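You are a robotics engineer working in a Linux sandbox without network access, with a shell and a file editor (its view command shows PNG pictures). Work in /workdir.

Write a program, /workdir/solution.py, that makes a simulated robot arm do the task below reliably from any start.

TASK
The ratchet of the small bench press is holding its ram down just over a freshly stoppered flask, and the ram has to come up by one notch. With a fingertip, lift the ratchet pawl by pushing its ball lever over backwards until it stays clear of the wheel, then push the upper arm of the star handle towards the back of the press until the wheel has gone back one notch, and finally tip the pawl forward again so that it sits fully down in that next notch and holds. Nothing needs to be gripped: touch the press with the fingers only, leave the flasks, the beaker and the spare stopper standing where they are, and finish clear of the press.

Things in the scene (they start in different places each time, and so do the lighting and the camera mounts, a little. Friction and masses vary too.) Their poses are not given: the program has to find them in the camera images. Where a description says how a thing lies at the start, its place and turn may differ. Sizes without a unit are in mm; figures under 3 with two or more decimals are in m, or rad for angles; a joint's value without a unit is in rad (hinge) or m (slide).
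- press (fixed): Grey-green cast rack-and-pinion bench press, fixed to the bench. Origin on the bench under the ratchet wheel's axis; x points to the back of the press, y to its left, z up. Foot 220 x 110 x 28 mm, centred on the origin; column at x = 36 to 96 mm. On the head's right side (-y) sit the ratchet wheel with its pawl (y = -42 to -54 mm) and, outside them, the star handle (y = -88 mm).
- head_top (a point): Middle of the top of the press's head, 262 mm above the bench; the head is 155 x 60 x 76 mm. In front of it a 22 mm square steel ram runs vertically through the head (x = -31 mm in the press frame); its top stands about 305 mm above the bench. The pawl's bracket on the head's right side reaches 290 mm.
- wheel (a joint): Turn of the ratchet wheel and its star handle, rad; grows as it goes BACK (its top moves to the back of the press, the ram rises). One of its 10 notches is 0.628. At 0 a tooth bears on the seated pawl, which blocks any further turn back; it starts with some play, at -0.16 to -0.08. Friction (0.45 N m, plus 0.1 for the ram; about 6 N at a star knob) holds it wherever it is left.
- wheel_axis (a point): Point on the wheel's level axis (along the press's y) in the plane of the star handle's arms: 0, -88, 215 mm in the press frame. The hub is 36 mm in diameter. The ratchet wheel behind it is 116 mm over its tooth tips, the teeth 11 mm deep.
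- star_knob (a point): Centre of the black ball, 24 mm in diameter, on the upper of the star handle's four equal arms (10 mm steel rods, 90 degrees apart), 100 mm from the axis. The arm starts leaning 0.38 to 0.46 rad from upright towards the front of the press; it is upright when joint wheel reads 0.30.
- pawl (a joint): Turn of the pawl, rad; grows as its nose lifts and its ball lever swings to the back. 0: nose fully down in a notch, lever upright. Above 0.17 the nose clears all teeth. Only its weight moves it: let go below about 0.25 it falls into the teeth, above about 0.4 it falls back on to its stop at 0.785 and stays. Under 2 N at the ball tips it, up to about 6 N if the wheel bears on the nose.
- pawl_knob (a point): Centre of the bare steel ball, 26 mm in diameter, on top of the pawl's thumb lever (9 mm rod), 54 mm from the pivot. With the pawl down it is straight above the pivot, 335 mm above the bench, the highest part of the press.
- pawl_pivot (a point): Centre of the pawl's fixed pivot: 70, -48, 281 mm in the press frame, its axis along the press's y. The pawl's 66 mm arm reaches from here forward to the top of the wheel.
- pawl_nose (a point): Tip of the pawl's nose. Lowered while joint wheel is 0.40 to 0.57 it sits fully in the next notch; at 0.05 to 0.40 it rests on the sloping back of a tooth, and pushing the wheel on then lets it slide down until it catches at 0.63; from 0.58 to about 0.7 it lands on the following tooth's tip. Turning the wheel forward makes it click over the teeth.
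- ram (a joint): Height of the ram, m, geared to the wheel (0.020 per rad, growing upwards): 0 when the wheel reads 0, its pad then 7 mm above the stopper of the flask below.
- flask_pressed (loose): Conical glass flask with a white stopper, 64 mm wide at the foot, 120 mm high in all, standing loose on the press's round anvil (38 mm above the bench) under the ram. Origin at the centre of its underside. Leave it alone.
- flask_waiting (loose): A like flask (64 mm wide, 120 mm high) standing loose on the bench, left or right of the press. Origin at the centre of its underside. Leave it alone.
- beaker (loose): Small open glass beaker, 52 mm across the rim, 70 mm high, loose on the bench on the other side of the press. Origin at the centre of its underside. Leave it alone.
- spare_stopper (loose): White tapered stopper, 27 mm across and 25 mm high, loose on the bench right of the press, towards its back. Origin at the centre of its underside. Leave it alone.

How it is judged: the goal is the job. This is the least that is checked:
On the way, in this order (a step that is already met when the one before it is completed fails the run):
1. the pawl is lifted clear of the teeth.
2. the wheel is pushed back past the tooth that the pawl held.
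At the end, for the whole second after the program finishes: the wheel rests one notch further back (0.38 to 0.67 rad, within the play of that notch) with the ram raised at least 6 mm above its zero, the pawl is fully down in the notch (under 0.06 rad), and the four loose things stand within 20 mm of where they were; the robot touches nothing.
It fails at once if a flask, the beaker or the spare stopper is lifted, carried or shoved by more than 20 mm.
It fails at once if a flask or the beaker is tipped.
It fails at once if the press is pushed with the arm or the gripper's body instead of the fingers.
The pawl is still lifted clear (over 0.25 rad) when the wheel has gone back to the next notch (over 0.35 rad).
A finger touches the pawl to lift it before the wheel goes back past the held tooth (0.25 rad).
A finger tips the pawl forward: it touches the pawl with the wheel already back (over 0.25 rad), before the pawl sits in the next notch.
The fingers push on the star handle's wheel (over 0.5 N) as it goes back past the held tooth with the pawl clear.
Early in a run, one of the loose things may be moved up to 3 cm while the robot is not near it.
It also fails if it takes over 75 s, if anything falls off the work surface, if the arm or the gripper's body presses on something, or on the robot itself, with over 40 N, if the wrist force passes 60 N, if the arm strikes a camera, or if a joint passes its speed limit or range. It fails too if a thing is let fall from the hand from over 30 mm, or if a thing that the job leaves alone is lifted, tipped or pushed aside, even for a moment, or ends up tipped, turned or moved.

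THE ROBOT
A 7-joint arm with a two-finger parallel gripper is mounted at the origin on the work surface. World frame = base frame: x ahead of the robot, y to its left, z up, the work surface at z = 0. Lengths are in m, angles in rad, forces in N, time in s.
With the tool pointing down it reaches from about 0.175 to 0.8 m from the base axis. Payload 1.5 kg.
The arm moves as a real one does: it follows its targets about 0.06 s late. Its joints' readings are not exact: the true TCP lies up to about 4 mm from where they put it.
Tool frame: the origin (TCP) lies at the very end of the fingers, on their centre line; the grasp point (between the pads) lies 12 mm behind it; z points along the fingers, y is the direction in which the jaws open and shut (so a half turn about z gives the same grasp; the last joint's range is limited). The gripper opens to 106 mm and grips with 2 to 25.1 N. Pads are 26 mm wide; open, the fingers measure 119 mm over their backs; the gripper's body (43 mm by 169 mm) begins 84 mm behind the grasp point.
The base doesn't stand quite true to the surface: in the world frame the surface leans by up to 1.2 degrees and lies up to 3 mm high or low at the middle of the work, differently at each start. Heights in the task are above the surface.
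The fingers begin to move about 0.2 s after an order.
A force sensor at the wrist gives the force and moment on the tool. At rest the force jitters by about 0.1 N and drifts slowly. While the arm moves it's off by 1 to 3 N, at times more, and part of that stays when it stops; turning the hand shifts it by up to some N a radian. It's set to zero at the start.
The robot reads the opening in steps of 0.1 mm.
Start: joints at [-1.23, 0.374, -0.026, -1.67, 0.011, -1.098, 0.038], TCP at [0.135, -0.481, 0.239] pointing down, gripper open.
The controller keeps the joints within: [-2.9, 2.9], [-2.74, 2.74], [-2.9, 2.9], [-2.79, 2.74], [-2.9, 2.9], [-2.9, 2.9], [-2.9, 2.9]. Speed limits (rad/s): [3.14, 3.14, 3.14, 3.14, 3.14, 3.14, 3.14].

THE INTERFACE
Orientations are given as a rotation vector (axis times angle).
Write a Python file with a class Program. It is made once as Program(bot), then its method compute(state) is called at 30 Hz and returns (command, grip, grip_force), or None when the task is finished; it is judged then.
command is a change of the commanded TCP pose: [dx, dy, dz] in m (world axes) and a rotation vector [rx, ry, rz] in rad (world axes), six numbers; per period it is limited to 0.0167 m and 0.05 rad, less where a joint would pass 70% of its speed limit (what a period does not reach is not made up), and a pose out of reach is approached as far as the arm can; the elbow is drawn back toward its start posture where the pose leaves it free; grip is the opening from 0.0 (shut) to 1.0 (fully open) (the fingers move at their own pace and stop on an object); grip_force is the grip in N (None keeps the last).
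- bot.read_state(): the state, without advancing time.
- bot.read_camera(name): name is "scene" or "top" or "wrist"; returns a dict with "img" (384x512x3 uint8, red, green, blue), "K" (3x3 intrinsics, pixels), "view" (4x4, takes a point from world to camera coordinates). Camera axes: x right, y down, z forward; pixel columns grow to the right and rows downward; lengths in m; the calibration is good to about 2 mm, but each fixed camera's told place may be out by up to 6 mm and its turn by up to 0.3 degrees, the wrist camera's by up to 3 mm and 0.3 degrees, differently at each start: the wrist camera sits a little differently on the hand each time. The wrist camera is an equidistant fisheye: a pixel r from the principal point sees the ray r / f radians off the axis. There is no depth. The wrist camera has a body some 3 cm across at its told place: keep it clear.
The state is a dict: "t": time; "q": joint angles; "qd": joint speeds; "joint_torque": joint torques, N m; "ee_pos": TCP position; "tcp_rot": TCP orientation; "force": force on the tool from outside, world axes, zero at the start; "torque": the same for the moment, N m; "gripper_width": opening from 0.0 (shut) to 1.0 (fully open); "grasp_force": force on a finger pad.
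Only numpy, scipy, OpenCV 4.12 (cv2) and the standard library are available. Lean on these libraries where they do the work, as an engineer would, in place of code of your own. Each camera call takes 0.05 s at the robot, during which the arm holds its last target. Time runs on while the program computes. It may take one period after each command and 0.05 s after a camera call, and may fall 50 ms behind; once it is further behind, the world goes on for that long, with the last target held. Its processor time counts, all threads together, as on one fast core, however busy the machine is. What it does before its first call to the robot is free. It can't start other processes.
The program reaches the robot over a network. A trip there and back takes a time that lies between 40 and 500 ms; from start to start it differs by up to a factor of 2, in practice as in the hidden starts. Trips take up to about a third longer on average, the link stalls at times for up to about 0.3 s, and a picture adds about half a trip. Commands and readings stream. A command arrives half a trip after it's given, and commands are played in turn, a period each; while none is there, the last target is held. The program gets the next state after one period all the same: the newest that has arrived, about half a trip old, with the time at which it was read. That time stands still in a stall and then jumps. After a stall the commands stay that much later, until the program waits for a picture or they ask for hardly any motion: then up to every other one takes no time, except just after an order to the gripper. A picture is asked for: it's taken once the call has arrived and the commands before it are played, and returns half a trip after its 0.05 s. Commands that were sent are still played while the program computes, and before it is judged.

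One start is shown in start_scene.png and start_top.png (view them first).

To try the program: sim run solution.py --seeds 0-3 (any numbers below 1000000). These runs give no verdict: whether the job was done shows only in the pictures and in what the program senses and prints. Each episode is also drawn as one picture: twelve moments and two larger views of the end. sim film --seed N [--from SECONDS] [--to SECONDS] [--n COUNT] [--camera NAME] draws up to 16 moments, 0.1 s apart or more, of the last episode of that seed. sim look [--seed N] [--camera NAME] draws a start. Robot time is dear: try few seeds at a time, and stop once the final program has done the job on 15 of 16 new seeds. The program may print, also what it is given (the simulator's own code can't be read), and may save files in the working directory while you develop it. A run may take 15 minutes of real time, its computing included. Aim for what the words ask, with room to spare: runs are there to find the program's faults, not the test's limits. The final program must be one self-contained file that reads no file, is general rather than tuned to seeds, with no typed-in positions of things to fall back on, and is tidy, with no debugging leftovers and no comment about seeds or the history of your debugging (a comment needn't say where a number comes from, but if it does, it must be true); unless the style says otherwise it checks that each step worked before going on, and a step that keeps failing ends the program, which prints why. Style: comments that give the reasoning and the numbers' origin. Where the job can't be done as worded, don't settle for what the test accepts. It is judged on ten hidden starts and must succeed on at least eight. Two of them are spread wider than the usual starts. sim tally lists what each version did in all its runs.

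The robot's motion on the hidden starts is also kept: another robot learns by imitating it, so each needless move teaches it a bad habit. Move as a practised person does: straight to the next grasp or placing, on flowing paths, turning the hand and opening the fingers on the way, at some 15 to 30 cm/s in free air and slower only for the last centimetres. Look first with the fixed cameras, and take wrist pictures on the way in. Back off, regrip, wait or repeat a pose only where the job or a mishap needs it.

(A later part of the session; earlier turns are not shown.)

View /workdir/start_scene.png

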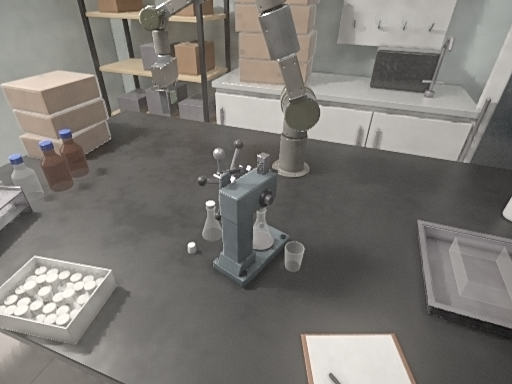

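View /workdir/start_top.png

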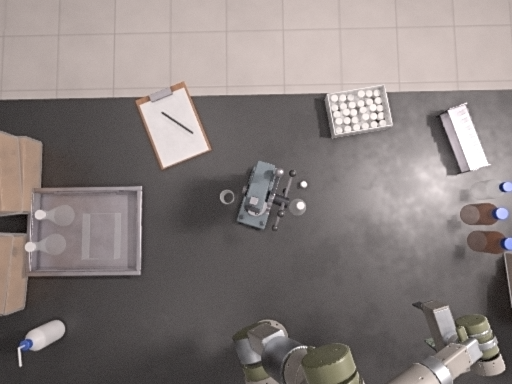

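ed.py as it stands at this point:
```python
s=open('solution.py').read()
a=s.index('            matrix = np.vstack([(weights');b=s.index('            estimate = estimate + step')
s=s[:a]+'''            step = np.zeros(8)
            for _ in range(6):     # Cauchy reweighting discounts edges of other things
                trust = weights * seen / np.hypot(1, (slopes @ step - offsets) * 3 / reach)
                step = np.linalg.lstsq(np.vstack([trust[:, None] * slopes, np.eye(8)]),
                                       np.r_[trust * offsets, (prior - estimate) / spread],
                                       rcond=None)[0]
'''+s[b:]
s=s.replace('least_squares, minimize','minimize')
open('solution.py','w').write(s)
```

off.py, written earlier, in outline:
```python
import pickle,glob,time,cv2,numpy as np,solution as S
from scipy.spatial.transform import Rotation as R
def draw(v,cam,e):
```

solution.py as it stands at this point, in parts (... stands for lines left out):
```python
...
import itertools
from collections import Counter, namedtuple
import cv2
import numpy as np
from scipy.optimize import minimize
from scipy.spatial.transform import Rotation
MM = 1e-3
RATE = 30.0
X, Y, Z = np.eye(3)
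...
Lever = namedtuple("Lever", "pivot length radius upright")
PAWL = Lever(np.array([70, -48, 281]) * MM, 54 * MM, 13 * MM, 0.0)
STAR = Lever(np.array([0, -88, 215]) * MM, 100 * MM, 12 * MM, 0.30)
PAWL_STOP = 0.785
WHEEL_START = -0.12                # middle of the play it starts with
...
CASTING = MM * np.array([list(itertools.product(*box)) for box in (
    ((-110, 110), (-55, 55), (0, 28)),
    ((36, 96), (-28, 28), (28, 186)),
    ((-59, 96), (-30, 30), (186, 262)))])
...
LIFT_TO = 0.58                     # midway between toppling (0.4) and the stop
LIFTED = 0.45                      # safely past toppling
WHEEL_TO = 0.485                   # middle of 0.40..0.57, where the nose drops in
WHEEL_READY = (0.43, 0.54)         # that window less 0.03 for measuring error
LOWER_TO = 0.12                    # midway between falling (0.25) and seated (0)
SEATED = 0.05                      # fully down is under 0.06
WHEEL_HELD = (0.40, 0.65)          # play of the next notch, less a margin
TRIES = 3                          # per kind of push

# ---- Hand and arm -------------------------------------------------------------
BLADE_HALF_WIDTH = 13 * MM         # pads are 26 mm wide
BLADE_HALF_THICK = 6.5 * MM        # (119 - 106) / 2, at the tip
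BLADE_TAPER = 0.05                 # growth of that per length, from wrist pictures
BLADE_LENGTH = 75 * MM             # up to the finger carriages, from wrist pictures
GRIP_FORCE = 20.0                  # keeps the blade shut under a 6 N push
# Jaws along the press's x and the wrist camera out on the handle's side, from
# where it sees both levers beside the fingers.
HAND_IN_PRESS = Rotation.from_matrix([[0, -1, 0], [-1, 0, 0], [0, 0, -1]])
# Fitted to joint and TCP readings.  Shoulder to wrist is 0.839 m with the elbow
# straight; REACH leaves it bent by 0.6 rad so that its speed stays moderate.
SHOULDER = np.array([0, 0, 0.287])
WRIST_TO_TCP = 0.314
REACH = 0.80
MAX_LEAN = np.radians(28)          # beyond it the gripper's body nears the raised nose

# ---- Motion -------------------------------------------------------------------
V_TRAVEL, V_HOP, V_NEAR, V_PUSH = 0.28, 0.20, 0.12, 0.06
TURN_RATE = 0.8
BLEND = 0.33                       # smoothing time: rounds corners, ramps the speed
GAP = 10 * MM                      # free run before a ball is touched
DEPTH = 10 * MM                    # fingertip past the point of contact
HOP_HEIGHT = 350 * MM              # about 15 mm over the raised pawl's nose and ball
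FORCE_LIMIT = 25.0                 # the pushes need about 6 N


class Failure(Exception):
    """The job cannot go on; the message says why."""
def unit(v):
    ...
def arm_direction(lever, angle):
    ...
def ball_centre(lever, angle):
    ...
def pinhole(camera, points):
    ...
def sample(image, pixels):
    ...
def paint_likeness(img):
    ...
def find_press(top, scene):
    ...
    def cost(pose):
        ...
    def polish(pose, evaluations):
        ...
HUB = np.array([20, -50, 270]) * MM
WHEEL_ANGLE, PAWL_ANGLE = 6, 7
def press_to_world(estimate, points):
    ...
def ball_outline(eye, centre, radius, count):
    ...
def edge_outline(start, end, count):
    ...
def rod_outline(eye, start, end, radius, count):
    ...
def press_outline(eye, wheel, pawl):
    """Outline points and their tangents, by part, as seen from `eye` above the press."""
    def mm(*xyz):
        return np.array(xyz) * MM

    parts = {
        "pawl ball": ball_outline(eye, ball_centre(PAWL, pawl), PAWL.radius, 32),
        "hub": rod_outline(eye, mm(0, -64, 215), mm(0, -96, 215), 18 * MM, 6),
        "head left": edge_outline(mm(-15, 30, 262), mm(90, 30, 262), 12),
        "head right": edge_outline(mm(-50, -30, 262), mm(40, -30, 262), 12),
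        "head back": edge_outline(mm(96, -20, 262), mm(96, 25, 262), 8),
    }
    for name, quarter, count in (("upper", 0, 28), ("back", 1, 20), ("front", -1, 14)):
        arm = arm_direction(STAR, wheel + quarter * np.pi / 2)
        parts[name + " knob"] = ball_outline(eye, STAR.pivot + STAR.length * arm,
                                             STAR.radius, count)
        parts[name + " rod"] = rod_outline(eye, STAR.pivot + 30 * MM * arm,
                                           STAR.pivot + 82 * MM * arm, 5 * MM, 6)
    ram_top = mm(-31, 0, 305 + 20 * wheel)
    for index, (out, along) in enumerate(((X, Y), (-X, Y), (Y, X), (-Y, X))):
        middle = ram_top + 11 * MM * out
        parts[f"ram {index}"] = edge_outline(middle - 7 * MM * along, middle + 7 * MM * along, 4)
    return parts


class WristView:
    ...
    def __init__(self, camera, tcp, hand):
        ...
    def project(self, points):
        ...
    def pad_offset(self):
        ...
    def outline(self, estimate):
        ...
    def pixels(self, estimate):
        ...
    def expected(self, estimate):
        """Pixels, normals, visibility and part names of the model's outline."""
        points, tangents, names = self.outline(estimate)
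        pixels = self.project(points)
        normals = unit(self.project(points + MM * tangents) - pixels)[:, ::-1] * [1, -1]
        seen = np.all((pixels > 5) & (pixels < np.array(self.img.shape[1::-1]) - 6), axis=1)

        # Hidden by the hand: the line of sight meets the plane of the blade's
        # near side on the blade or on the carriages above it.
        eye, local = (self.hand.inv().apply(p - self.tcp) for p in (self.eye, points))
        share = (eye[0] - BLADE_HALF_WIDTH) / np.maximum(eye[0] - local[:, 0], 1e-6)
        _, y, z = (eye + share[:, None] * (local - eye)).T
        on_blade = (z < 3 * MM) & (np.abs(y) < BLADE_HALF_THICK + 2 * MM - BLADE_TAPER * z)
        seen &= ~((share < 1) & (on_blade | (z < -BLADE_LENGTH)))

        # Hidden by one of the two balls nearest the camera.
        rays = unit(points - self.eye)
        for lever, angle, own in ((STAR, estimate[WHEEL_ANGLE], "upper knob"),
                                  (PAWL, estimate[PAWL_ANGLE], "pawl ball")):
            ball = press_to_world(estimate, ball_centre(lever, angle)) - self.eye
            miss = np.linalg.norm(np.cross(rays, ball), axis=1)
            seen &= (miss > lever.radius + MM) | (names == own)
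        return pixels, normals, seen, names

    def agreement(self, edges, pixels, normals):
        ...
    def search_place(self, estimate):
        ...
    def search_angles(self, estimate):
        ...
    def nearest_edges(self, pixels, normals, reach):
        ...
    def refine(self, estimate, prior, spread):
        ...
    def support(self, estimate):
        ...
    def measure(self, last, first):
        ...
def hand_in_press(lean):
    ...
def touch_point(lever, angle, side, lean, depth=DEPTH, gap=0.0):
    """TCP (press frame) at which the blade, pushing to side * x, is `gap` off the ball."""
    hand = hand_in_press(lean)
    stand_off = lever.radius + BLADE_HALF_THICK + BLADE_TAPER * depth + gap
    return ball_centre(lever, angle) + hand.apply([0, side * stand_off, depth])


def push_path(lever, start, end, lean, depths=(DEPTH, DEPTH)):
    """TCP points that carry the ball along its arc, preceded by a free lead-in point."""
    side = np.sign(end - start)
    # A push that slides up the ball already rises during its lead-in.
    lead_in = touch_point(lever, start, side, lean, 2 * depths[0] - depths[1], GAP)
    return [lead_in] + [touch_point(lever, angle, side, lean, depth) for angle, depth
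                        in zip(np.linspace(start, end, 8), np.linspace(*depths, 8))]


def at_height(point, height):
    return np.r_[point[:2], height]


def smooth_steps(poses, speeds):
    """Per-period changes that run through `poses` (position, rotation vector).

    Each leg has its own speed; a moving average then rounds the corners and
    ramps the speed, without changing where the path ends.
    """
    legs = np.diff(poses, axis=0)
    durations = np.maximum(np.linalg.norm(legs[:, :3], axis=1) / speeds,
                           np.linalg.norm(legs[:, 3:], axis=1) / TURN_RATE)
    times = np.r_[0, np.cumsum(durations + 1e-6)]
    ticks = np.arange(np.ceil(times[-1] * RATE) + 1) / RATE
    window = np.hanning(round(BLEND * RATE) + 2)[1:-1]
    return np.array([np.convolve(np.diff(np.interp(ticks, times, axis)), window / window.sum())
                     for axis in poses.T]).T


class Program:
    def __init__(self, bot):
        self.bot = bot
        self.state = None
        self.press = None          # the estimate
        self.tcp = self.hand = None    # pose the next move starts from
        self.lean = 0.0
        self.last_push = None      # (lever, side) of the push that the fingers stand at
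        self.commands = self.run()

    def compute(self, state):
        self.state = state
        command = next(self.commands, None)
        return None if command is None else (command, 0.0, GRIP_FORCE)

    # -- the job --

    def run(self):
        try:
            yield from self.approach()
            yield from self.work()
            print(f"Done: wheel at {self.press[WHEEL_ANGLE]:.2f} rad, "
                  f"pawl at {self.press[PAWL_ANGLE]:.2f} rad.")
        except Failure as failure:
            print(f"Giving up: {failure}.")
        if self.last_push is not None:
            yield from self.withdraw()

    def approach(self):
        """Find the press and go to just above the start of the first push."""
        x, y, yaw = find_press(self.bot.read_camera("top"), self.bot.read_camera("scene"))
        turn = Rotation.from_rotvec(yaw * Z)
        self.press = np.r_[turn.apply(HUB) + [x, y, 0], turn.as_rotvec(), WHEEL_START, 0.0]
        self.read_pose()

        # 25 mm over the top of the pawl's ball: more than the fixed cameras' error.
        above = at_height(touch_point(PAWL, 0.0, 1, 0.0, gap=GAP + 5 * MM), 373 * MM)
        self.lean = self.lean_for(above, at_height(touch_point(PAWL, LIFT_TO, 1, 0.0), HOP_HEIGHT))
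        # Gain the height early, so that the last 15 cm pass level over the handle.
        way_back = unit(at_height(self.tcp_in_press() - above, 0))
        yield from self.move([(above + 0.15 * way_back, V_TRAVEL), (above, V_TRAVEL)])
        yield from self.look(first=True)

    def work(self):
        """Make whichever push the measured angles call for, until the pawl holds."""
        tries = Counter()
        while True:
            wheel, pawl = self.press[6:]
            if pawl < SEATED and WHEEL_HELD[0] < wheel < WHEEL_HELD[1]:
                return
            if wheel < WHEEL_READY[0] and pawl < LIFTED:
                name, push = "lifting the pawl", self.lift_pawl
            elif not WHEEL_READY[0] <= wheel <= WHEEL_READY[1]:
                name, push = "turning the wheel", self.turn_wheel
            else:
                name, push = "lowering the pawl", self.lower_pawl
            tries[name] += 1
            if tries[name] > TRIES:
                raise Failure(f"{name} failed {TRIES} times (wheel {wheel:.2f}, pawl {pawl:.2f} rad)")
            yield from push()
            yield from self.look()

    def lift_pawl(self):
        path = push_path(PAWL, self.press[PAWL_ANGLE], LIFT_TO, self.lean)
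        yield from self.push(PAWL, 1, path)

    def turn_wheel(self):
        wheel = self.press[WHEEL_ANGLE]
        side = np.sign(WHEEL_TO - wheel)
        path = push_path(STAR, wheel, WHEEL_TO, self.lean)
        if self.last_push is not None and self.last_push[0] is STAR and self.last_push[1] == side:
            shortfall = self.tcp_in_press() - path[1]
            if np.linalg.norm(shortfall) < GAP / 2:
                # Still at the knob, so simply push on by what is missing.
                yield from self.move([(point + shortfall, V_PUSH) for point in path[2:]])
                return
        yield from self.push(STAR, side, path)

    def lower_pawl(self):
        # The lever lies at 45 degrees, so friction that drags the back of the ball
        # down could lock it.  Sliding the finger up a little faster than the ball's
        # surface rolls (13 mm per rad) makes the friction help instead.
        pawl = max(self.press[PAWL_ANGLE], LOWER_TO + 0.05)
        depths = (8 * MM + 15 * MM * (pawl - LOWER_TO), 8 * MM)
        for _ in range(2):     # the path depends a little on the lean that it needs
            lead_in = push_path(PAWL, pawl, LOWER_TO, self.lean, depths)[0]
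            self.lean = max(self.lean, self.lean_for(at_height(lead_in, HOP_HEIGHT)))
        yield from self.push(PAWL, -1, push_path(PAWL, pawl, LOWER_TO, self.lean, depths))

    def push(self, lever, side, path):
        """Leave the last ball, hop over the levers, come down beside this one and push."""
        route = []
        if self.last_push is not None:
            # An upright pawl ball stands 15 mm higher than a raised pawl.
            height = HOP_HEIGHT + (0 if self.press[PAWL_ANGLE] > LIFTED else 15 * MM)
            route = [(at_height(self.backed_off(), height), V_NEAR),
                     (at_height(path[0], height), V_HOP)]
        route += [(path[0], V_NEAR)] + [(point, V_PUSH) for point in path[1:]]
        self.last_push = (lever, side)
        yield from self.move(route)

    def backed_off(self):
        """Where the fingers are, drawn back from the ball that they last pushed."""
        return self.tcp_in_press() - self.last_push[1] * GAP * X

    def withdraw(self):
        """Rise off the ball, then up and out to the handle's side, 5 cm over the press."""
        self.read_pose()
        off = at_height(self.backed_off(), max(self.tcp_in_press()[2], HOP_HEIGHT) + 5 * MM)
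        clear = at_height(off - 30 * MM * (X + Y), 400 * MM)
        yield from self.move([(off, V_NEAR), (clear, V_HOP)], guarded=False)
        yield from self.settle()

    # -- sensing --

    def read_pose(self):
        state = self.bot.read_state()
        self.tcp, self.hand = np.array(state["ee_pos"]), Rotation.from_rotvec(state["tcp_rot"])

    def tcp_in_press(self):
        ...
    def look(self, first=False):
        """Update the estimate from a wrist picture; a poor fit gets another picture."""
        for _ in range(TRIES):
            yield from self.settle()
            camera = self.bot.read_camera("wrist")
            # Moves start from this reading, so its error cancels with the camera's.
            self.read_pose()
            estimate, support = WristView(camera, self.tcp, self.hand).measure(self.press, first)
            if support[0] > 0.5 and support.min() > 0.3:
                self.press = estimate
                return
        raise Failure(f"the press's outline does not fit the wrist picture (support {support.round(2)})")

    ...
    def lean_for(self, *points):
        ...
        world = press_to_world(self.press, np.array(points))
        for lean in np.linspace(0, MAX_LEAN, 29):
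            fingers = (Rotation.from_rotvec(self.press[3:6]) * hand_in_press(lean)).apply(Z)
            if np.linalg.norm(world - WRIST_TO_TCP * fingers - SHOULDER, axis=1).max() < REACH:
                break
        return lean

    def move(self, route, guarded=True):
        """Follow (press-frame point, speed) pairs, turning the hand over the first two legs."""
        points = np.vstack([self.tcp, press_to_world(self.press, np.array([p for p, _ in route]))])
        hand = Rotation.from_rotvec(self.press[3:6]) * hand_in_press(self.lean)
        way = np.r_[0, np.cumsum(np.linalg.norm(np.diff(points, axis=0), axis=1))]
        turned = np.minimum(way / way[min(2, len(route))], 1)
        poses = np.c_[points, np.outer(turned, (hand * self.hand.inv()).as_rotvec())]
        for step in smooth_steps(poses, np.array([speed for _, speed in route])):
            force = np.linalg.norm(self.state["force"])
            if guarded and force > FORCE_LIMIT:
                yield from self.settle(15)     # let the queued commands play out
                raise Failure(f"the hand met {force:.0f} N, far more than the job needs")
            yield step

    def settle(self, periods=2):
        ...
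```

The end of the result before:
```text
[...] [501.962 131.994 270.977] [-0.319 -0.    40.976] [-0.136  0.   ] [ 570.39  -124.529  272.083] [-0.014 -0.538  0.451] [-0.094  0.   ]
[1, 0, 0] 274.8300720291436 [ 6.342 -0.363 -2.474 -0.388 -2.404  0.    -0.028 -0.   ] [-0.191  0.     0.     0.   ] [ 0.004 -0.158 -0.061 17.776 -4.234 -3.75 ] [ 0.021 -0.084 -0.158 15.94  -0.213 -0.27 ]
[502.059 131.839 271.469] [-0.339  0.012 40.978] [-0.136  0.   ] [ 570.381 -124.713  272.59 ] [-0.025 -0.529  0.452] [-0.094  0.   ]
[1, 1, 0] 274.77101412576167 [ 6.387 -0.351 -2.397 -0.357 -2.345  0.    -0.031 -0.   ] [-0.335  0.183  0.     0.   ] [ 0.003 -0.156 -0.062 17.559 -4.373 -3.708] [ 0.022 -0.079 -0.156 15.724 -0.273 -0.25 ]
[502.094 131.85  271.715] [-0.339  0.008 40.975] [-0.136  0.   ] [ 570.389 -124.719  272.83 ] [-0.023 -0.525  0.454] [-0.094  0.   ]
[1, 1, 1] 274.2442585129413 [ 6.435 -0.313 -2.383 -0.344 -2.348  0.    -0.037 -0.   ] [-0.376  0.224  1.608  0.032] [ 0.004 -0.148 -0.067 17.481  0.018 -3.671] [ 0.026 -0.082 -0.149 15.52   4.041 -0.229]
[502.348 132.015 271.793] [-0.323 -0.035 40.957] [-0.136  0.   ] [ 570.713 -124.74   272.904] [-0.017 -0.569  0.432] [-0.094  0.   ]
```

```bash
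cd /workdir; cat > ed.py <<'E'
s=open('solution.py').read()
s=s.replace('mm(-15, 30, 262), mm(90, 30, 262)','mm(-15, 28, 262), mm(90, 28, 262)').replace('mm(96, -20, 262), mm(96, 25, 262)','mm(94, -20, 262), mm(94, 25, 262)').replace('305 + 20 * wheel','311.5 + 20 * wheel')
s=s.replace('''as seen from `eye` above the press."""''','''as seen from `eye` above the press.

    The height of the ram's top, and the 2 mm by which the head's far edges appear
    to be set in, were fitted to wrist pictures from several viewpoints.
    """''')
open('solution.py','w').write(s)
E
python3 ed.py
cat > tail.txt <<'E'

import pickle,time
np.set_printoptions(precision=3,suppress=True,linewidth=170)
_P=Program;_m=WristView.measure
REC=dict(looks=[],log=[],fixed=[])
def _measure(v,last,first):
    e,s=_m(v,last,first);REC['looks'][-1].update(last=last,first=first,e=e,tcp=v.tcp,hand=v.hand.as_rotvec())
    tp=Rotation.from_rotvec(e[3:6]).inv().apply(v.tcp-e[:3])+HUB
    told=np.linalg.inv(REC['looks'][-1]['cam']['view'])[:3,3]
    print(f"t={REC['looks'][-1]['t']:.1f}",(e[:3]*1e3).round(1),np.degrees(e[3:6]).round(1),'W/P',e[6:],'sup',s.round(2),'tcp',(tp*1e3).round(1),'pad',round((v.eye-told)@v.hand.apply(Y)*1e3,1),'sync',round(np.linalg.norm(v.hand.inv().apply(told-v.tcp)-[.0737,0,-.1541])*1e3,1))
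    return e,s
WristView.measure=_measure
class _B:
    def __init__(s,b): s.b=b;s.read_state=b.read_state
    def read_camera(s,n):
        c=s.b.read_camera(n)
        if n=='wrist': REC['looks'].append(dict(cam=c,t=s.b.read_state()['t']))
        else: REC['fixed'].append(c)
        return c
class Program(_P):
    def __init__(s,bot): super().__init__(_B(bot))
    def compute(s,st):
        r=super().compute(st);REC['log'].append((st,None if r is None else r[0],len(REC['looks'])))
        if r is None:
            F=np.array([np.linalg.norm(l[0]['force']) for l in REC['log']]);k=np.array([l[2] for l in REC['log']]);Q=np.array([l[0]['q'] for l in REC['log']])
            name=f'data/r_{int(time.time()*1000)}.pkl'
            print('lean',round(np.degrees(s.lean)),'Fmax',np.array([F[k==i].max() for i in np.unique(k)]).round(1),'q4max',Q[:,3].max().round(2),'q7max',Q[:,6].max().round(2),name)
            pickle.dump(REC,open(name,'wb'))
        return r
E
cat solution.py tail.txt > dev.py; sim run dev.py --seeds 0-1
```

```text
seed 0: ran (13.75 s, 0.36 s of it while the program computed)
  peaks (forces smoothed over 0.04 s; joint_speed as a share of its limit): {'wrist_N': 12.65, 'joint_speed': 0.27}
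  printed:
    t=3.0 [ 570.3 -119.8  272.6] [ 0.9 -0.2  0.7] W/P [-0.104  0.001] sup [0.8  0.84 0.53] tcp [ 27.1 -56.8 373. ] pad -0.6 sync 1.1
    t=4.8 [ 569.2 -120.1  272.3] [ 0.9 -0.2  0.6] W/P [-0.099  0.787] sup [0.82 0.85 0.88] tcp [ 81.7 -46.9 316.4] pad -0.2 sync 0.4
    t=8.1 [ 569.9 -120.3  272.6] [ 0.9 -0.3  0.6] W/P [0.458 0.798] sup [0.84 0.77 0.75] tcp [ -3.6 -89.3 303.8] pad -0.5 sync 0.1
    t=11.3 [ 569.  -119.9  271.3] [ 0.7 -0.2  0.5] W/P [0.456 0.009] sup [0.8  0.81 0.84] tcp [ 99.1 -46.9 327.5] pad -0.6 sync 0.2
    Done: wheel at 0.46 rad, pawl at 0.01 rad.
    lean 0 Fmax [ 3.4  1.7 12.9  7.   2.3] q4max -0.76 q7max 1.49 data/r_1799220772940.pkl
seed 1: ran (13.7 s, 0.31 s of it while the program computed)
  peaks (forces smoothed over 0.04 s; joint_speed as a share of its limit): {'wrist_N': 14.4, 'joint_speed': 0.19}
  printed:
    t=3.4 [497.5 134.4 272.6] [ 0.4  0.2 40.7] W/P [-0.131  0.002] sup [0.88 0.96 0.78] tcp [ 25.7 -48.1 371.6] pad 2.9 sync 1.5
    t=5.1 [497.  134.4 271.7] [ 0.6  0.2 40.8] W/P [-0.133  0.81 ] sup [0.84 0.92 0.81] tcp [ 80.9 -48.2 316.3] pad 2.5 sync 0.3
    t=8.3 [497.4 134.2 271.3] [ 0.5  0.2 40.8] W/P [0.461 0.703] sup [0.82 0.92 0.42] tcp [ -2.6 -89.2 304.5] pad 2.5 sync 0.1
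    t=11.3 [496.5 134.  270.3] [ 0.4  0.2 40.7] W/P [0.468 0.031] sup [0.81 0.77 0.84] tcp [ 98.4 -47.1 326.7] pad 2.4 sync 0.3
    Done: wheel at 0.47 rad, pawl at 0.03 rad.
    lean 0 Fmax [ 4.2  3.1 15.4  7.5  3.2] q4max -1.12 q7max 1.33 data/r_1799220772909.pkl
seed 0 drawn, picture: /workdir/pics/film_12_0.png
seed 1 drawn, picture: /workdir/pics/film_12_1.png
2 run
```

```bash
cd /workdir; cat > rep.py <<'E'
import pickle,sys,cv2,numpy as np,solution as S
from scipy.spatial.transform import Rotation as R
from off import draw,fmt
ims=[]
for f in sys.argv[1:]:
    d=pickle.load(open(f,'rb'));e=None
    for l in d['looks']:
        v=S.WristView(l['cam'],l['tcp'],R.from_rotvec(l['hand']))
        e,s=v.measure(l['last'] if l['first'] else e,l['first']);print(fmt(e),s)
        ims.append(cv2.resize(draw(v,l['cam'],e),None,fx=.78,fy=.78,interpolation=cv2.INTER_AREA))
    print()
while len(ims)%4: ims.append(0*ims[0])
cv2.imwrite('z.png',np.vstack([np.hstack(ims[i:i+4]) for i in range(0,min(len(ims),16),4)]))
E
cat > trace.py <<'E'
import pickle,sys,numpy as np,solution as S
from scipy.spatial.transform import Rotation as R
np.set_printoptions(precision=1,suppress=True)
d=pickle.load(open(sys.argv[1],'rb'));e=d['looks'][1]['e'];r=R.from_rotvec(e[3:6]).inv()
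for st,c,k in d['log'][::3]:
    if k: print(k,round(st['t'],2),(r.apply(st['ee_pos']-e[:3])+S.HUB)*1e3,r.apply(st['force']),None if c is None else round(np.linalg.norm(c[:3])*3000))
E
python3 rep.py data/r_*; python3 trace.py data/r_1799220772909.pkl
```

View /workdir/z.png

View /workdir/pics/film_12_1.png

```text
[497.534 134.438 272.55 ] [ 0.447  0.199 40.718] [-0.131  0.002] [0.884 0.965 0.781]
[497.048 134.363 271.682] [ 0.561  0.21  40.804] [-0.133  0.81 ] [0.837 0.919 0.812]
[497.364 134.195 271.331] [ 0.475  0.169 40.818] [0.461 0.703] [0.821 0.923 0.417]
[496.482 133.97  270.326] [ 0.437  0.246 40.719] [0.468 0.031] [0.812 0.774 0.844]

[ 570.304 -119.787  272.567] [ 0.879 -0.245  0.705] [-0.104  0.001] [0.804 0.845 0.531]
[ 569.239 -120.139  272.347] [ 0.866 -0.25   0.606] [-0.099  0.787] [0.817 0.855 0.875]
[ 569.92  -120.314  272.554] [ 0.884 -0.276  0.631] [0.458 0.798] [0.841 0.774 0.75 ]
[ 569.011 -119.911  271.254] [ 0.724 -0.222  0.525] [0.456 0.009] [0.799 0.806 0.844]

1 3.22 [ 26.4 -45.6 371.4] [ 1.8  0.2 -0.6] 0
1 3.57 [ 26.6 -48.3 371.9] [ 0.2  0.3 -0.5] 4
1 3.67 [ 27.  -48.2 371. ] [ 0.1  0.6 -0.2] 10
1 3.77 [ 29.7 -48.7 367.2] [1.1 0.1 0.3] 12
1 3.87 [ 32.8 -48.3 356.4] [-0.1  0.5 -1. ] 12
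1 3.97 [ 35.8 -48.  343.7] [ 0.   0.8 -2.5] 9
1 4.07 [ 39.3 -47.9 332.7] [1.1 0.6 0. ] 6
1 4.17 [ 43.2 -47.6 325.3] [ 0.4  0.1 -0.3] 6
1 4.27 [ 49.2 -47.3 323.4] [ 1.  -0.8 -0. ] 6
1 4.37 [ 55.6 -47.6 324.2] [ 0.5 -0.6  1.7] 6
1 4.47 [ 61.7 -47.8 323.6] [0.3 0.1 0. ] 6
1 4.57 [ 67.5 -47.8 322.1] [ 0.7 -0.4  0.5] 6
1 4.67 [ 73.1 -47.9 320. ] [ 0.2 -0.8 -0.4] 4
1 4.77 [ 77.9 -47.8 317.4] [ 0.6 -0.3  0. ] 1
1 4.87 [ 80.3 -47.8 315.6] [ 0.8 -0.  -0. ] 0
2 5.17 [ 81.  -48.1 316.1] [0.3 0.  0.1] 1
2 5.27 [ 81.  -48.1 316.2] [0.4 0.2 0. ] 6
2 5.38 [ 80.3 -48.  317.8] [ 0.1  0.1 -1.2] 11
2 5.47 [ 78.  -47.9 323.7] [ 0.3  0.2 -0.8] 12
2 5.57 [ 75.1 -48.3 336.5] [ 3.  -1.   1.1] 13
2 5.67 [ 69.3 -48.5 346.3] [ 0.7 -0.2 -0.3] 19
2 5.77 [ 55.5 -51.8 350.7] [ 1.5  1.  -0.2] 20
2 5.87 [ 35.4 -58.  351.1] [ 0.8 -0.4  0.1] 20
2 5.97 [ 16.  -63.4 351.4] [-1.1  0.9 -0.9] 20
2 6.07 [ -3.4 -68.8 351.5] [ 0.3 -1.5  2. ] 20
2 6.17 [-21.5 -74.2 351.9] [ 1.2 -0.7  0.2] 20
2 6.27 [-40.2 -78.9 351.6] [0.7 0.3 1.3] 14
2 6.37 [-58.6 -84.7 351.4] [-0.3  0.9 -0.9] 11
2 6.47 [-69.2 -88.1 346.4] [-0.4 -0.3  0.2] 12
2 6.57 [-71.  -88.1 334.6] [0.2 1.1 0.5] 12
2 6.67 [-70.7 -87.7 321.5] [-0.5 -0.1  0.6] 11
2 6.78 [-70.6 -87.8 308.6] [-0.   0.9 -0.7] 6
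2 6.87 [-69.8 -87.7 299.7] [ 1.2  0.  -0.6] 6
2 6.97 [-66.1 -87.2 295.3] [-0.1  1.   0.5] 6
2 7.07 [-59.9 -87.5 295.7] [ 0.5 -0.8 -0.2] 6
2 7.17 [-58.9 -87.4 296.5] [-6.3  1.6 -1.9] 6
2 7.28 [-52.8 -87.4 299.6] [-6.9  0.9  1.4] 6
2 7.38 [-47.5 -87.4 301.9] [-8.5  3.1  4.9] 6
2 7.47 [-42.4 -87.3 303.8] [-8.5  3.   8.9] 6
2 7.57 [-36.1 -87.3 305.7] [-9.8  4.6 10.9] 6
2 7.67 [-29.  -88.2 306.2] [-8.3  1.4  8.1] 6
2 7.77 [-22.8 -88.7 306.3] [-7.3  1.2  8.9] 6
2 7.87 [-16.2 -89.1 306.1] [-6.5  2.   7. ] 5
2 7.97 [ -9.5 -89.3 305.4] [-5.   1.   7.4] 2
2 8.07 [ -4.9 -89.4 304.6] [-4.7  1.9  6. ] 0
2 8.17 [ -2.7 -89.4 304.2] [-4.7 -0.2  5.8] 0
3 8.47 [ -2.4 -89.4 304.2] [-4.8 -0.3  5.5] 2
3 8.57 [ -2.3 -89.4 304.2] [-4.8 -0.4  4.6] 8
3 8.67 [ -2.4 -89.  304.7] [-2.2 -1.4 -2.8] 12
3 8.77 [ -2.  -85.9 313.9] [-0.1  0.  -1.3] 12
3 8.87 [ -3.1 -86.4 328.6] [-0.6 -0.2  0.1] 9
3 8.97 [ -6.1 -86.8 340.1] [-0.9 -0.3 -0.3] 14
3 9.07 [ -2.3 -86.6 348.5] [-0.  -0.5  0.3] 20
3 9.18 [ 13.4 -82.  350.4] [ 0.8 -0.2  0.3] 20
3 9.27 [ 31.6 -76.  349.1] [ 0.7  0.6 -0.4] 20
3 9.37 [ 50.9 -70.7 348.7] [-0.7 -0.7  0.2] 20
3 9.47 [ 70.2 -65.3 348.5] [ 0.3  1.5 -0.5] 20
3 9.57 [ 89.5 -59.9 348.3] [1.1 0.7 1.1] 19
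3 9.67 [108.8 -54.6 348. ] [ 0.5 -1.   0. ] 13
3 9.77 [127.1 -49.3 346.5] [1.2 0.  1.8] 11
3 9.88 [137.5 -45.6 339.2] [ 0.9 -0.2  0.7] 12
3 9.97 [139.2 -46.1 330.8] [ 0.2  0.6 -0.8] 12
3 10.07 [137.9 -47.3 319.5] [ 1.3 -0.7  0.3] 9
3 10.18 [137.6 -46.9 306.5] [1.1 0.5 0.8] 3
3 10.28 [135.9 -46.4 298.1] [ 0.1 -0.9 -0.1] 6
3 10.37 [132.7 -46.5 297.5] [ 0.5 -0.4 -0.2] 6
3 10.47 [129.  -46.3 303.7] [ 0.9 -0.8 -0.1] 6
3 10.57 [125.5 -46.1 308.1] [ 1.4  0.2 -0.6] 6
3 10.67 [121.3 -46.1 312.5] [1.5 0.3 1.1] 6
3 10.77 [116.9 -46.2 316.5] [2.3 0.9 1.5] 6
3 10.87 [112.  -46.3 320.2] [2.5 1.2 2. ] 6
3 10.97 [103.8 -46.7 321.1] [0.5 0.1 0.7] 3
3 11.07 [ 99.5 -47.  323.8] [-0.1  0.8  0.7] 0
3 11.17 [ 97.8 -46.8 325.3] [ 0.4 -0.1 -0.1] 0
4 11.47 [ 97.9 -47.  325. ] [ 0.4 -0.2 -0.4] 2
4 11.57 [ 98.  -46.8 325.2] [ 0.4 -0.1 -0.3] 8
4 11.68 [ 98.6 -46.6 328.3] [-0.8 -0.3 -1.2] 12
4 11.78 [102.3 -46.9 337.9] [ 0.6 -0.1 -0.3] 13
4 11.88 [105.8 -46.3 348.7] [-0.1  1.3  0.8] 18
4 11.97 [103.5 -50.1 359.9] [ 0.  -1.8  0.3] 20
4 12.07 [ 94.7 -59.7 374.3] [ 2.3 -0.2 -2.2] 13
4 12.18 [ 85.6 -69.5 388.9] [0.1 0.8 0.9] 3
4 12.28 [ 79.8 -75.9 397.5] [ 0.4 -0.1  0.3] 0
```

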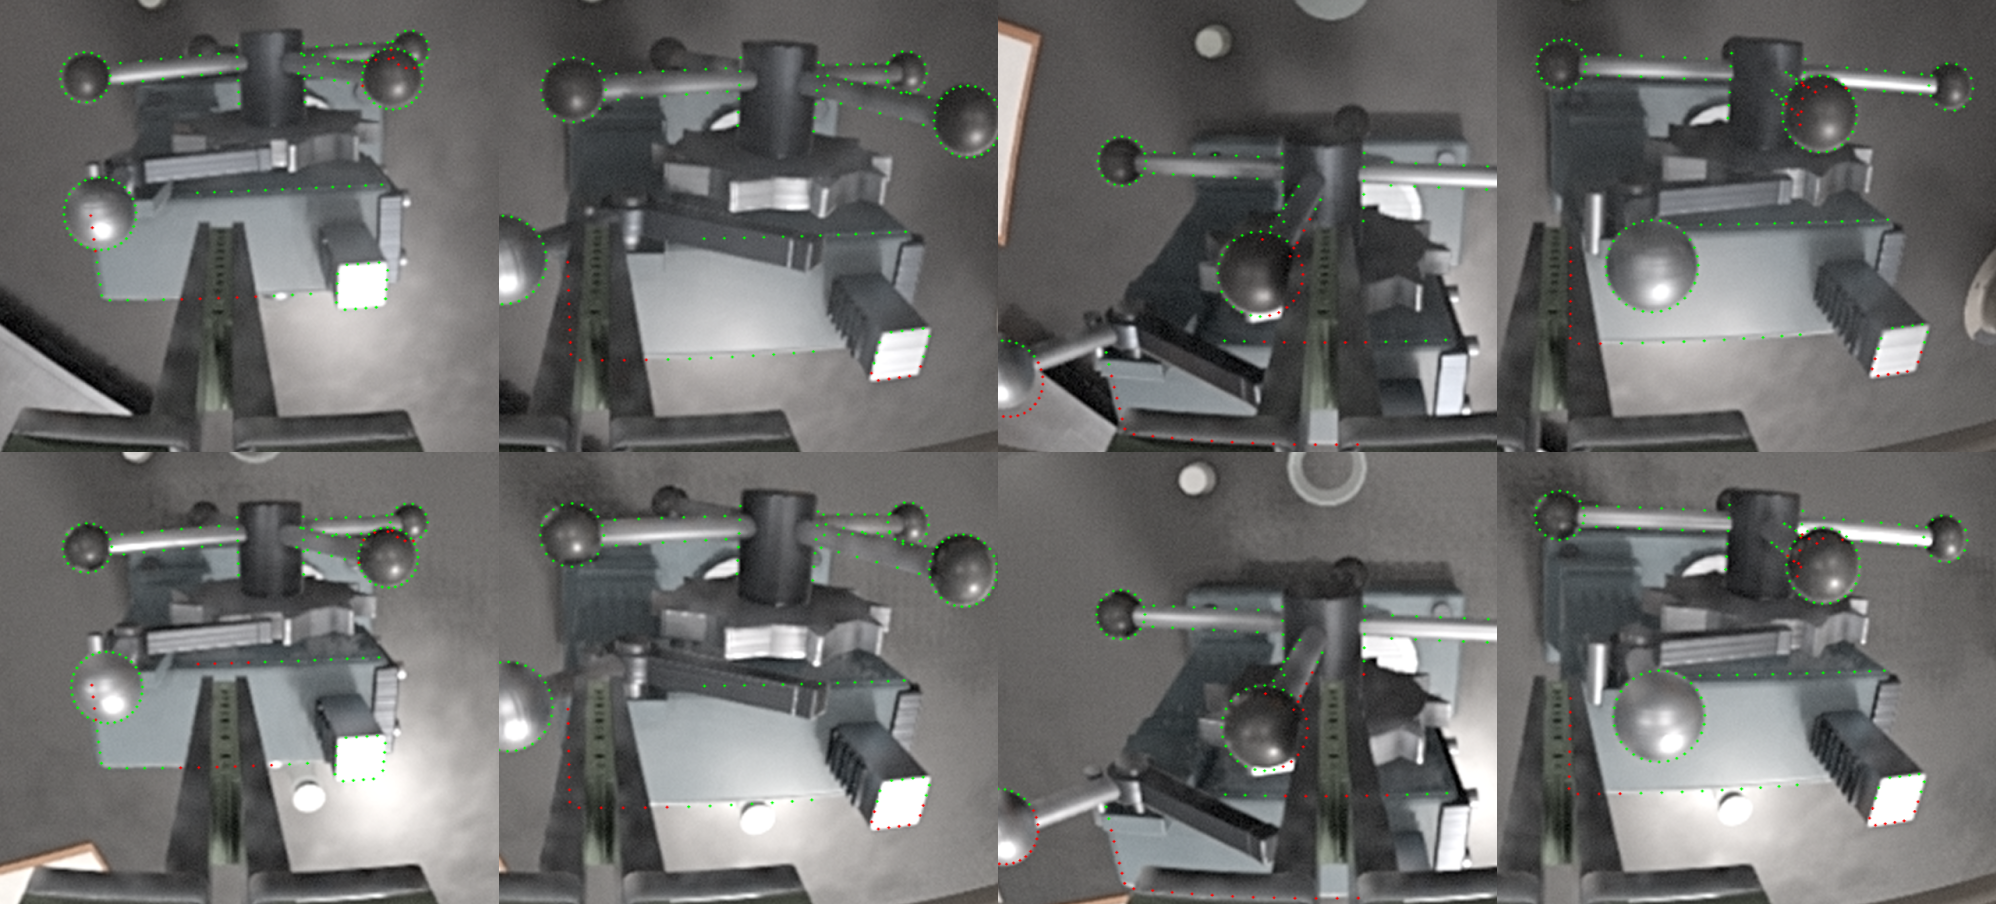

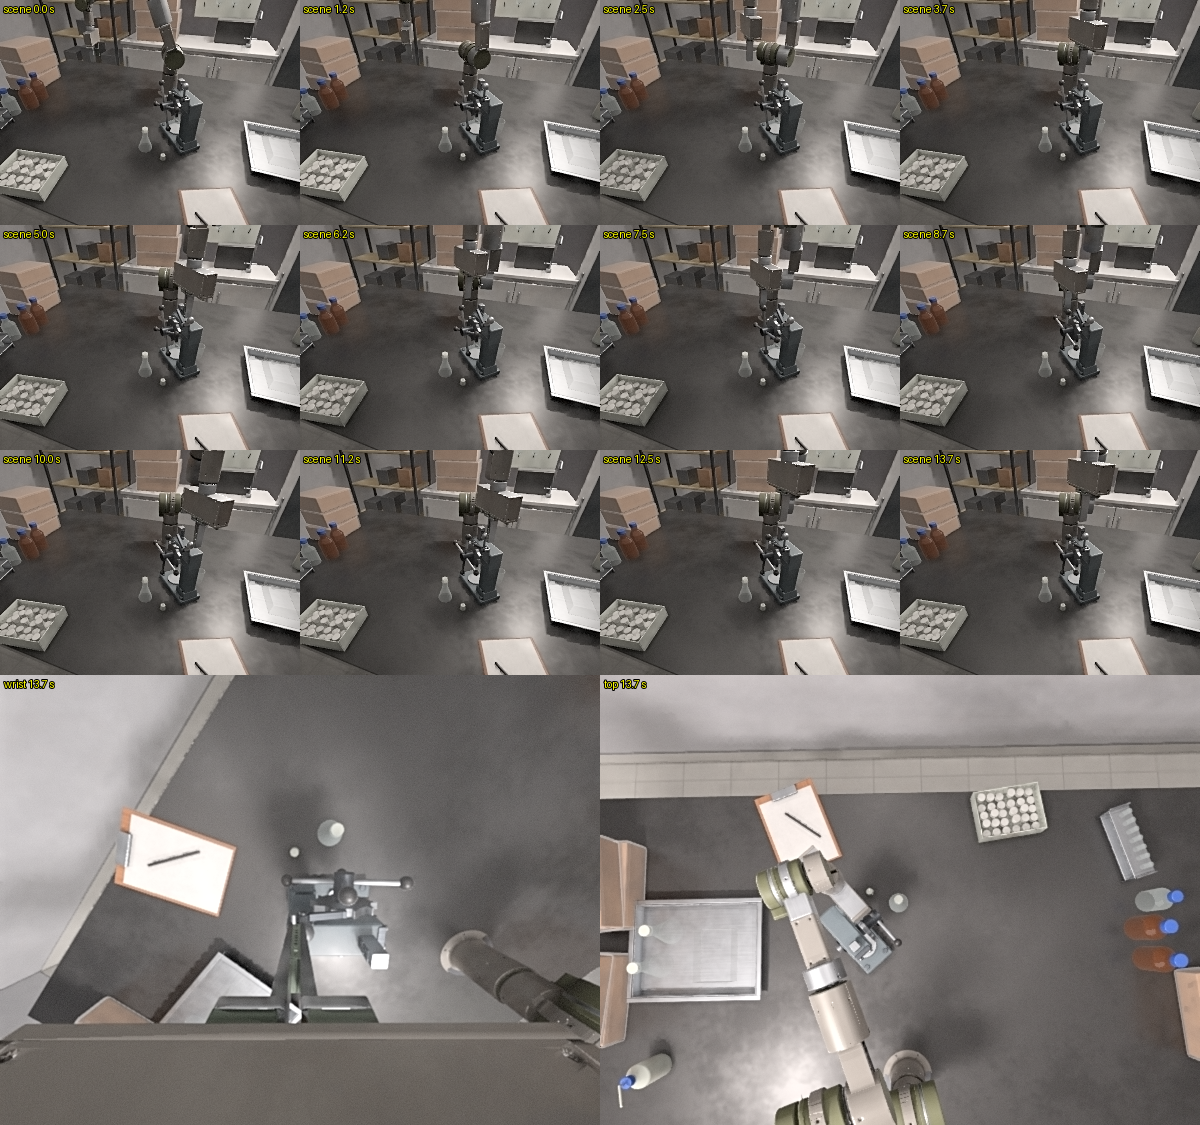

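```bash
cd /workdir; cat > ed.py <<'E'
s=open('solution.py').read()
def rep(a,b):
    global s
    assert s.count(a)==1,a
    s=s.replace(a,b)
rep('''BLADE_LENGTH = 75 * MM             # up to the finger carriages, from wrist pictures
''','''CARRIAGES = (77 * MM, 42 * MM)     # behind the tip and to each side, from wrist pictures
BODY = 96 * MM                     # the gripper's body begins this far behind the tip
GIVE = 2.0 * MM                    # the arm yields this much under the wheel's 6 N (measured)
''')
rep('''near side on the blade or on the carriages above it.''','''near side on the blade, or on the carriages or the body above it.''')
rep('''        seen &= ~((share < 1) & (on_blade | (z < -BLADE_LENGTH)))
''','''        on_carriage = (z < -CARRIAGES[0]) & (np.abs(y) < CARRIAGES[1])
        seen &= ~((share < 1) & (on_blade | on_carriage | (z < -BODY + 10 * MM)))
''')
rep('''DEPTH = 10 * MM                    # fingertip past the point of contact''','''DEPTH = 9 * MM                     # fingertip past the point of contact, at least''')
a=s.index('def push_path');b=s.index('def at_height')
s=s[:a]+'''def push_path(lever, start, end, lean, slide=0.0):
    """TCP points that carry the ball along its arc, preceded by a free lead-in point.

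    The pushed side of a ball rolls upwards by its radius per rad.  A finger that
    starts deeper and rises by `slide` per rad keeps friction from braking it.
    """
    side = np.sign(end - start)
    extra = slide * abs(end - start)
    lead_in = touch_point(lever, start, side, lean, DEPTH + 1.3 * extra, GAP)
    return [lead_in] + [touch_point(lever, angle, side, lean, DEPTH + deeper) for angle, deeper
                        in zip(np.linspace(start, end, 8), np.linspace(extra, 0, 8))]


'''+s[b:]
rep('''        yield from self.move([(above + 0.15 * way_back, V_TRAVEL), (above, V_TRAVEL)])
''','''        yield from self.move([(above + 0.15 * way_back, V_TRAVEL),
                              (above + 0.02 * way_back, V_TRAVEL), (above, V_NEAR)])
''')
a=s.index('    def lift_pawl');b=s.index('    def withdraw')
s=s[:a]+'''    def lift_pawl(self):
        # No slide: here the ball runs downhill, and a deeper tip would meet its rod.
        yield from self.push(PAWL, 1, push_path(PAWL, self.press[PAWL_ANGLE], LIFT_TO, self.lean))

    def turn_wheel(self):
        wheel = self.press[WHEEL_ANGLE]
        side = np.sign(WHEEL_TO - wheel)
        path = push_path(STAR, wheel, WHEEL_TO, self.lean, slide=STAR.radius)
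        if self.at_knob() and self.last_push[1] == side and abs(WHEEL_TO - wheel) < 0.15:
            # Stopped a little short and still at the knob: push on by what is missing.
            rest = ball_centre(STAR, WHEEL_TO) - ball_centre(STAR, wheel)
            yield from self.move([(self.tcp_in_press() + rest, V_PUSH)])
        else:
            yield from self.push(STAR, side, [point + side * GIVE * X for point in path])

    def lower_pawl(self):
        # A lifted pawl lies on its stop at 45 degrees, where friction that drags
        # the ball down could lock it.  Rising a little faster than the ball rolls
        # makes the friction help instead.
        pawl = self.press[PAWL_ANGLE]
        pawl = PAWL_STOP if pawl > LIFTED else max(pawl, LOWER_TO + 0.05)
        for _ in range(3):     # the path depends a little on the lean that it needs
            path = push_path(PAWL, pawl, LOWER_TO, self.lean, slide=1.1 * PAWL.radius)
            self.lean = max(self.lean, self.lean_for(at_height(path[0], HOP_HEIGHT)))
        yield from self.push(PAWL, -1, path)

    def push(self, lever, side, path):
        """Leave the last ball, hop over the levers, come down beside this one and push."""
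        route = []
        if self.last_push is not None:
            # An upright pawl ball stands 15 mm higher than a raised pawl.
            height = HOP_HEIGHT + (0 if self.press[PAWL_ANGLE] > LIFTED else 15 * MM)
            off = self.backed_off()
            route = [(off, V_NEAR), (at_height(off, height), V_HOP),
                     (at_height(path[0], height), V_HOP)]
        route += [(path[0], V_NEAR)] + [(point, V_PUSH) for point in path[1:]]
        turning = 3 if self.last_push is not None else 1
        self.last_push = (lever, side)
        yield from self.move(route, turning)

    def at_knob(self):
        return self.last_push is not None and self.last_push[0] is STAR

    def backed_off(self):
        """Where the fingers are, drawn back and up from the ball that they last pushed."""
        return self.tcp_in_press() + 8 * MM * (Z - self.last_push[1] * X)

'''+s[b:]
a=s.index('    def withdraw');b=s.index('    # -- sensing')
s=s[:a]+'''    def withdraw(self):
        """Rise off the ball, then up and out to the handle's side, 5 cm over the press."""
        self.tcp, self.hand = self.read_pose()
        off = at_height(self.backed_off(), max(self.tcp_in_press()[2], HOP_HEIGHT) + 5 * MM)
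        clear = at_height(off - 30 * MM * (X + Y), 400 * MM)
        yield from self.move([(off, V_NEAR), (clear, V_HOP)], guarded=False)
        yield from self.settle()

'''+s[b:]
rep('''        self.tcp, self.hand = np.array(state["ee_pos"]), Rotation.from_rotvec(state["tcp_rot"])''','''        return np.array(state["ee_pos"]), Rotation.from_rotvec(state["tcp_rot"])''')
rep('''WHEEL_START, 0.0]
        self.read_pose()''','''WHEEL_START, 0.0]
        self.tcp, self.hand = self.read_pose()''')
rep('''            yield from self.settle()
            camera = self.bot.read_camera("wrist")
            # Moves start from this reading, so its error cancels with the camera's.
            self.read_pose()
            estimate, support = WristView(camera, self.tcp, self.hand).measure(self.press, first)
''','''            yield from self.settle(4 if first else 2)
            camera = self.bot.read_camera("wrist")
            pose = self.read_pose()
            # The next move starts from this reading, so that its error cancels with
            # the camera's; but not at the knob, where the arm is still sprung.
            if not self.at_knob():
                self.tcp, self.hand = pose
            estimate, support = WristView(camera, *pose).measure(self.press, first)
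''')
rep('''    def move(self, route, guarded=True):
        """Follow (press-frame point, speed) pairs, turning the hand over the first two legs."""''','''    def move(self, route, turning=1, guarded=True):
        """Follow (press-frame point, speed) pairs, turning the hand over the first `turning` legs."""''')
rep('way[min(2, len(route))]','way[turning]')
rep('''(above, V_NEAR)])''','''(above, V_NEAR)], 2)''')
rep('''            yield step
''','''            yield step
        self.tcp, self.hand = points[-1], hand
''')
open('solution.py','w').write(s)
E
python3 ed.py; OMP_NUM_THREADS=1 python3 off.py | tail -29; cat solution.py tail.txt > dev.py; sim run dev.py --seeds 4-7
```

```text
[497.712 135.184 271.631] [ 0.374  0.481 40.79 ] [-0.131  0.002] [0.884 0.93  0.688] 2.18 0.096
[498.368 134.993 272.315] [ 0.493  0.318 40.694] [-0.129  0.002] [0.859 0.982 0.594] 1.93 0.066
[498.631 133.811 273.082] [ 0.465 -0.047 40.557] [-0.128 -0.   ] [0.811 0.839 0.75 ] 2.6 0.066
[498.872 134.959 270.16 ] [-0.069  0.318 40.748] [-0.129  0.001] [0.815 0.855 0.462] 2.63 0.061
[498.462 133.87  273.592] [ 0.435 -0.04  40.708] [-0.131 -0.   ] [0.878 0.871 0.75 ] 2.87 0.066
[495.938 134.318 270.305] [ 0.399  0.883 40.974] [-0.142  0.002] [0.841 0.871 0.688] 2.93 0.068

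[497.523 135.033 271.474] [ 0.518  0.309 40.705] [-0.128  0.02 ] [0.878 0.93  0.656] 2.18 0.077
[498.148 134.884 271.969] [ 0.535  0.294 40.667] [-0.126  0.015] [0.871 0.982 0.625] 1.93 0.082
[498.882 134.294 272.951] [ 0.469  0.3   40.66 ] [-0.136 -0.007] [0.835 0.855 0.719] 2.6 0.073
[498.69  134.34  270.877] [ 0.384  0.269 40.807] [-0.122  0.028] [0.837 0.823 0.692] 2.63 0.073
[498.492 134.205 273.235] [ 0.472  0.213 40.738] [-0.134 -0.004] [0.873 0.871 0.75 ] 2.87 0.073
[496.493 134.041 271.329] [ 0.561  0.34  40.667] [-0.14   0.024] [0.852 0.871 0.75 ] 2.93 0.077

[ 563.1   -125.285  270.   ] [ 0.     0.    -0.975] [-0.12  0.  ]
[ 570.564 -119.691  272.259] [ 0.714 -0.185  0.582] [-0.102  0.   ] [0.793 0.814 0.594] -0.84 0.066
[ 570.161 -120.     272.695] [ 0.735 -0.373  0.605] [-0.097  0.   ] [0.818 0.862 0.688] -0.34 0.063
[ 571.016 -120.518  273.196] [ 0.523 -0.653  0.176] [-0.101 -0.001] [0.825 0.742 0.812] -0.52 0.061
[ 571.323 -119.974  270.495] [ 0.12  -0.102  0.537] [-0.091 -0.   ] [0.823 0.774 0.5  ] -0.3 0.061
[ 570.687 -120.455  273.843] [ 0.618 -0.707  0.212] [-0.095  0.   ] [0.875 0.839 0.906] -0.38 0.061
[ 568.914 -120.157  271.55 ] [ 0.666 -0.001  0.352] [-0.091 -0.   ] [0.819 0.839 0.688] -0.12 0.069

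[ 570.463 -119.741  272.529] [ 0.785 -0.38   0.568] [-0.1    0.007] [0.803 0.845 0.594] -0.84 0.077
[ 569.901 -119.949  272.437] [ 0.793 -0.423  0.583] [-0.095  0.008] [0.834 0.879 0.719] -0.34 0.077
[ 571.037 -120.41   273.211] [ 0.775 -0.431  0.515] [-0.099 -0.004] [0.831 0.758 0.812] -0.52 0.075
[ 570.752 -120.685  271.984] [ 0.64  -0.424  0.57 ] [-0.087 -0.029] [0.829 0.806 0.5  ] -0.3 0.078
[ 570.621 -119.951  273.133] [ 0.741 -0.436  0.508] [-0.095  0.011] [0.881 0.839 0.906] -0.38 0.076
[ 569.297 -120.19   272.022] [ 0.781 -0.312  0.466] [-0.094 -0.   ] [0.83  0.871 0.719] -0.12 0.077

seed 4: ran (14.17 s, 0.35 s of it while the program computed)
  peaks (forces smoothed over 0.04 s; joint_speed as a share of its limit): {'wrist_N': 6.39, 'joint_speed': 0.31}
  printed:
    t=3.6 [646.2  18.  269.2] [  0.6   0.3 -30. ] W/P [-0.127  0.002] sup [0.85 0.86 0.72] tcp [ 32.  -63.  376.5] pad 0.2 sync 0.4
    t=5.6 [645.8  17.5 269.8] [  0.6   0.3 -30.1] W/P [-0.129  0.789] sup [0.86 0.84 0.91] tcp [ 80.2 -46.7 316.5] pad 0.1 sync 0.4
    t=8.9 [645.5  17.3 270.8] [  0.5   0.3 -30. ] W/P [0.474 0.778] sup [0.86 0.89 0.81] tcp [ -1.2 -87.  302.8] pad 0.2 sync 0.1
    t=11.8 [645.4  17.8 269.3] [  0.3   0.5 -30.1] W/P [0.47  0.021] sup [0.89 0.81 0.86] tcp [ 97.2 -48.5 330.9] pad 0.1 sync 0.2
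    Done: wheel at 0.47 rad, pawl at 0.02 rad.
    lean 10 Fmax [4.7 2.4 7.6 5.6 2.4] q4max -0.74 q7max 2.22 data/r_1799220859118.pkl
seed 5: ran (14.07 s, 0.35 s of it while the program computed)
  peaks (forces smoothed over 0.04 s; joint_speed as a share of its limit): {'wrist_N': 6.92, 'joint_speed': 0.31}
  printed:
    t=3.6 [479.4 155.4 270.7] [  1.    0.4 -17.6] W/P [-0.16   0.002] sup [0.87 0.93 0.66] tcp [ 32.1 -49.9 373. ] pad -0.3 sync 0.4
    t=5.4 [479.4 155.6 270.7] [  1.1   0.3 -17.5] W/P [-0.165  0.799] sup [0.88 0.84 0.91] tcp [ 79.6 -47.5 316.9] pad -0.2 sync 0.3
    t=8.8 [480.3 155.  269.2] [  1.2   0.3 -17.6] W/P [0.479 0.683] sup [0.79 0.81 0.62] tcp [ -1.4 -87.2 305.7] pad -0.3 sync 0.1
    t=11.7 [479.  156.3 269.8] [  1.1   0.4 -17.6] W/P [0.481 0.015] sup [0.91 0.82 1.  ] tcp [ 97.9 -48.9 325. ] pad -0.2 sync 0.2
    Done: wheel at 0.48 rad, pawl at 0.02 rad.
    lean 0 Fmax [4.6 2.6 7.2 6.1 2.6] q4max -1.17 q7max 2.32 data/r_1799220859113.pkl
seed 6: ran (13.74 s, 0.37 s of it while the program computed)
  peaks (forces smoothed over 0.04 s; joint_speed as a share of its limit): {'wrist_N': 6.77, 'joint_speed': 0.29}
  printed:
    t=3.4 [591.7 -66.1 273.2] [  0.6   0.4 -21.7] W/P [-0.083  0.   ] sup [0.84 0.86 0.59] tcp [ 34.6 -60.7 372.3] pad -0.6 sync 0.2
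    t=5.2 [591.4 -66.5 273.3] [  0.5   0.4 -21.7] W/P [-0.086  0.605] sup [0.79 0.87 0.39] tcp [ 80.1 -47.  317.2] pad -0.8 sync 0.6
    t=8.3 [592.5 -67.2 274. ] [  0.4   0.4 -21.6] W/P [0.459 0.774] sup [0.84 0.77 0.87] tcp [ -2.2 -86.2 303.7] pad -0.6 sync 0.1
    t=11.3 [591.3 -66.6 273.5] [  0.4   0.4 -21.6] W/P [0.48  0.022] sup [0.88 0.85 0.73] tcp [ 97.4 -47.7 327.3] pad -0.7 sync 0.1
    Done: wheel at 0.48 rad, pawl at 0.02 rad.
    lean 3 Fmax [4.  1.7 7.6 6.1 2.6] q4max -0.76 q7max 1.93 data/r_1799220859096.pkl
seed 7: ran (14.38 s, 0.34 s of it while the program computed)
  peaks (forces smoothed over 0.04 s; joint_speed as a share of its limit): {'wrist_N': 7.24, 'joint_speed': 0.28}
  printed:
    t=3.8 [626.  126.5 274.3] [ 1.  -0.1 -9.8] W/P [-0.126  0.   ] sup [0.88 0.89 0.78] tcp [ 30.5 -53.8 373.6] pad 1.7 sync 0.6
    t=5.6 [625.6 126.5 274.3] [ 1.1 -0.  -9.7] W/P [-0.137  0.808] sup [0.87 0.89 0.84] tcp [ 80.5 -47.8 318.4] pad 1.7 sync 0.3
    t=8.9 [627.4 126.1 274.2] [ 1.1 -0.1 -9.6] W/P [0.47  0.763] sup [0.83 0.85 0.83] tcp [ -2.4 -86.6 304.7] pad 1.5 sync 0.1
    t=12.0 [625.3 126.6 274. ] [ 1.1  0.  -9.7] W/P [0.47  0.002] sup [0.91 0.85 0.88] tcp [ 99.3 -47.8 329.3] pad 1.9 sync 0.8
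    Done: wheel at 0.47 rad, pawl at 0.00 rad.
    lean 10 Fmax [5.1 2.2 8.  6.7 3. ] q4max -0.76 q7max 2.11 data/r_1799220859078.pkl
seed 4 drawn, picture: /workdir/pics/film_16_4.png
seed 5 drawn, picture: /workdir/pics/film_16_5.png
seed 6 drawn, picture: /workdir/pics/film_16_6.png
seed 7 drawn, picture: /workdir/pics/film_16_7.png
4 run
```

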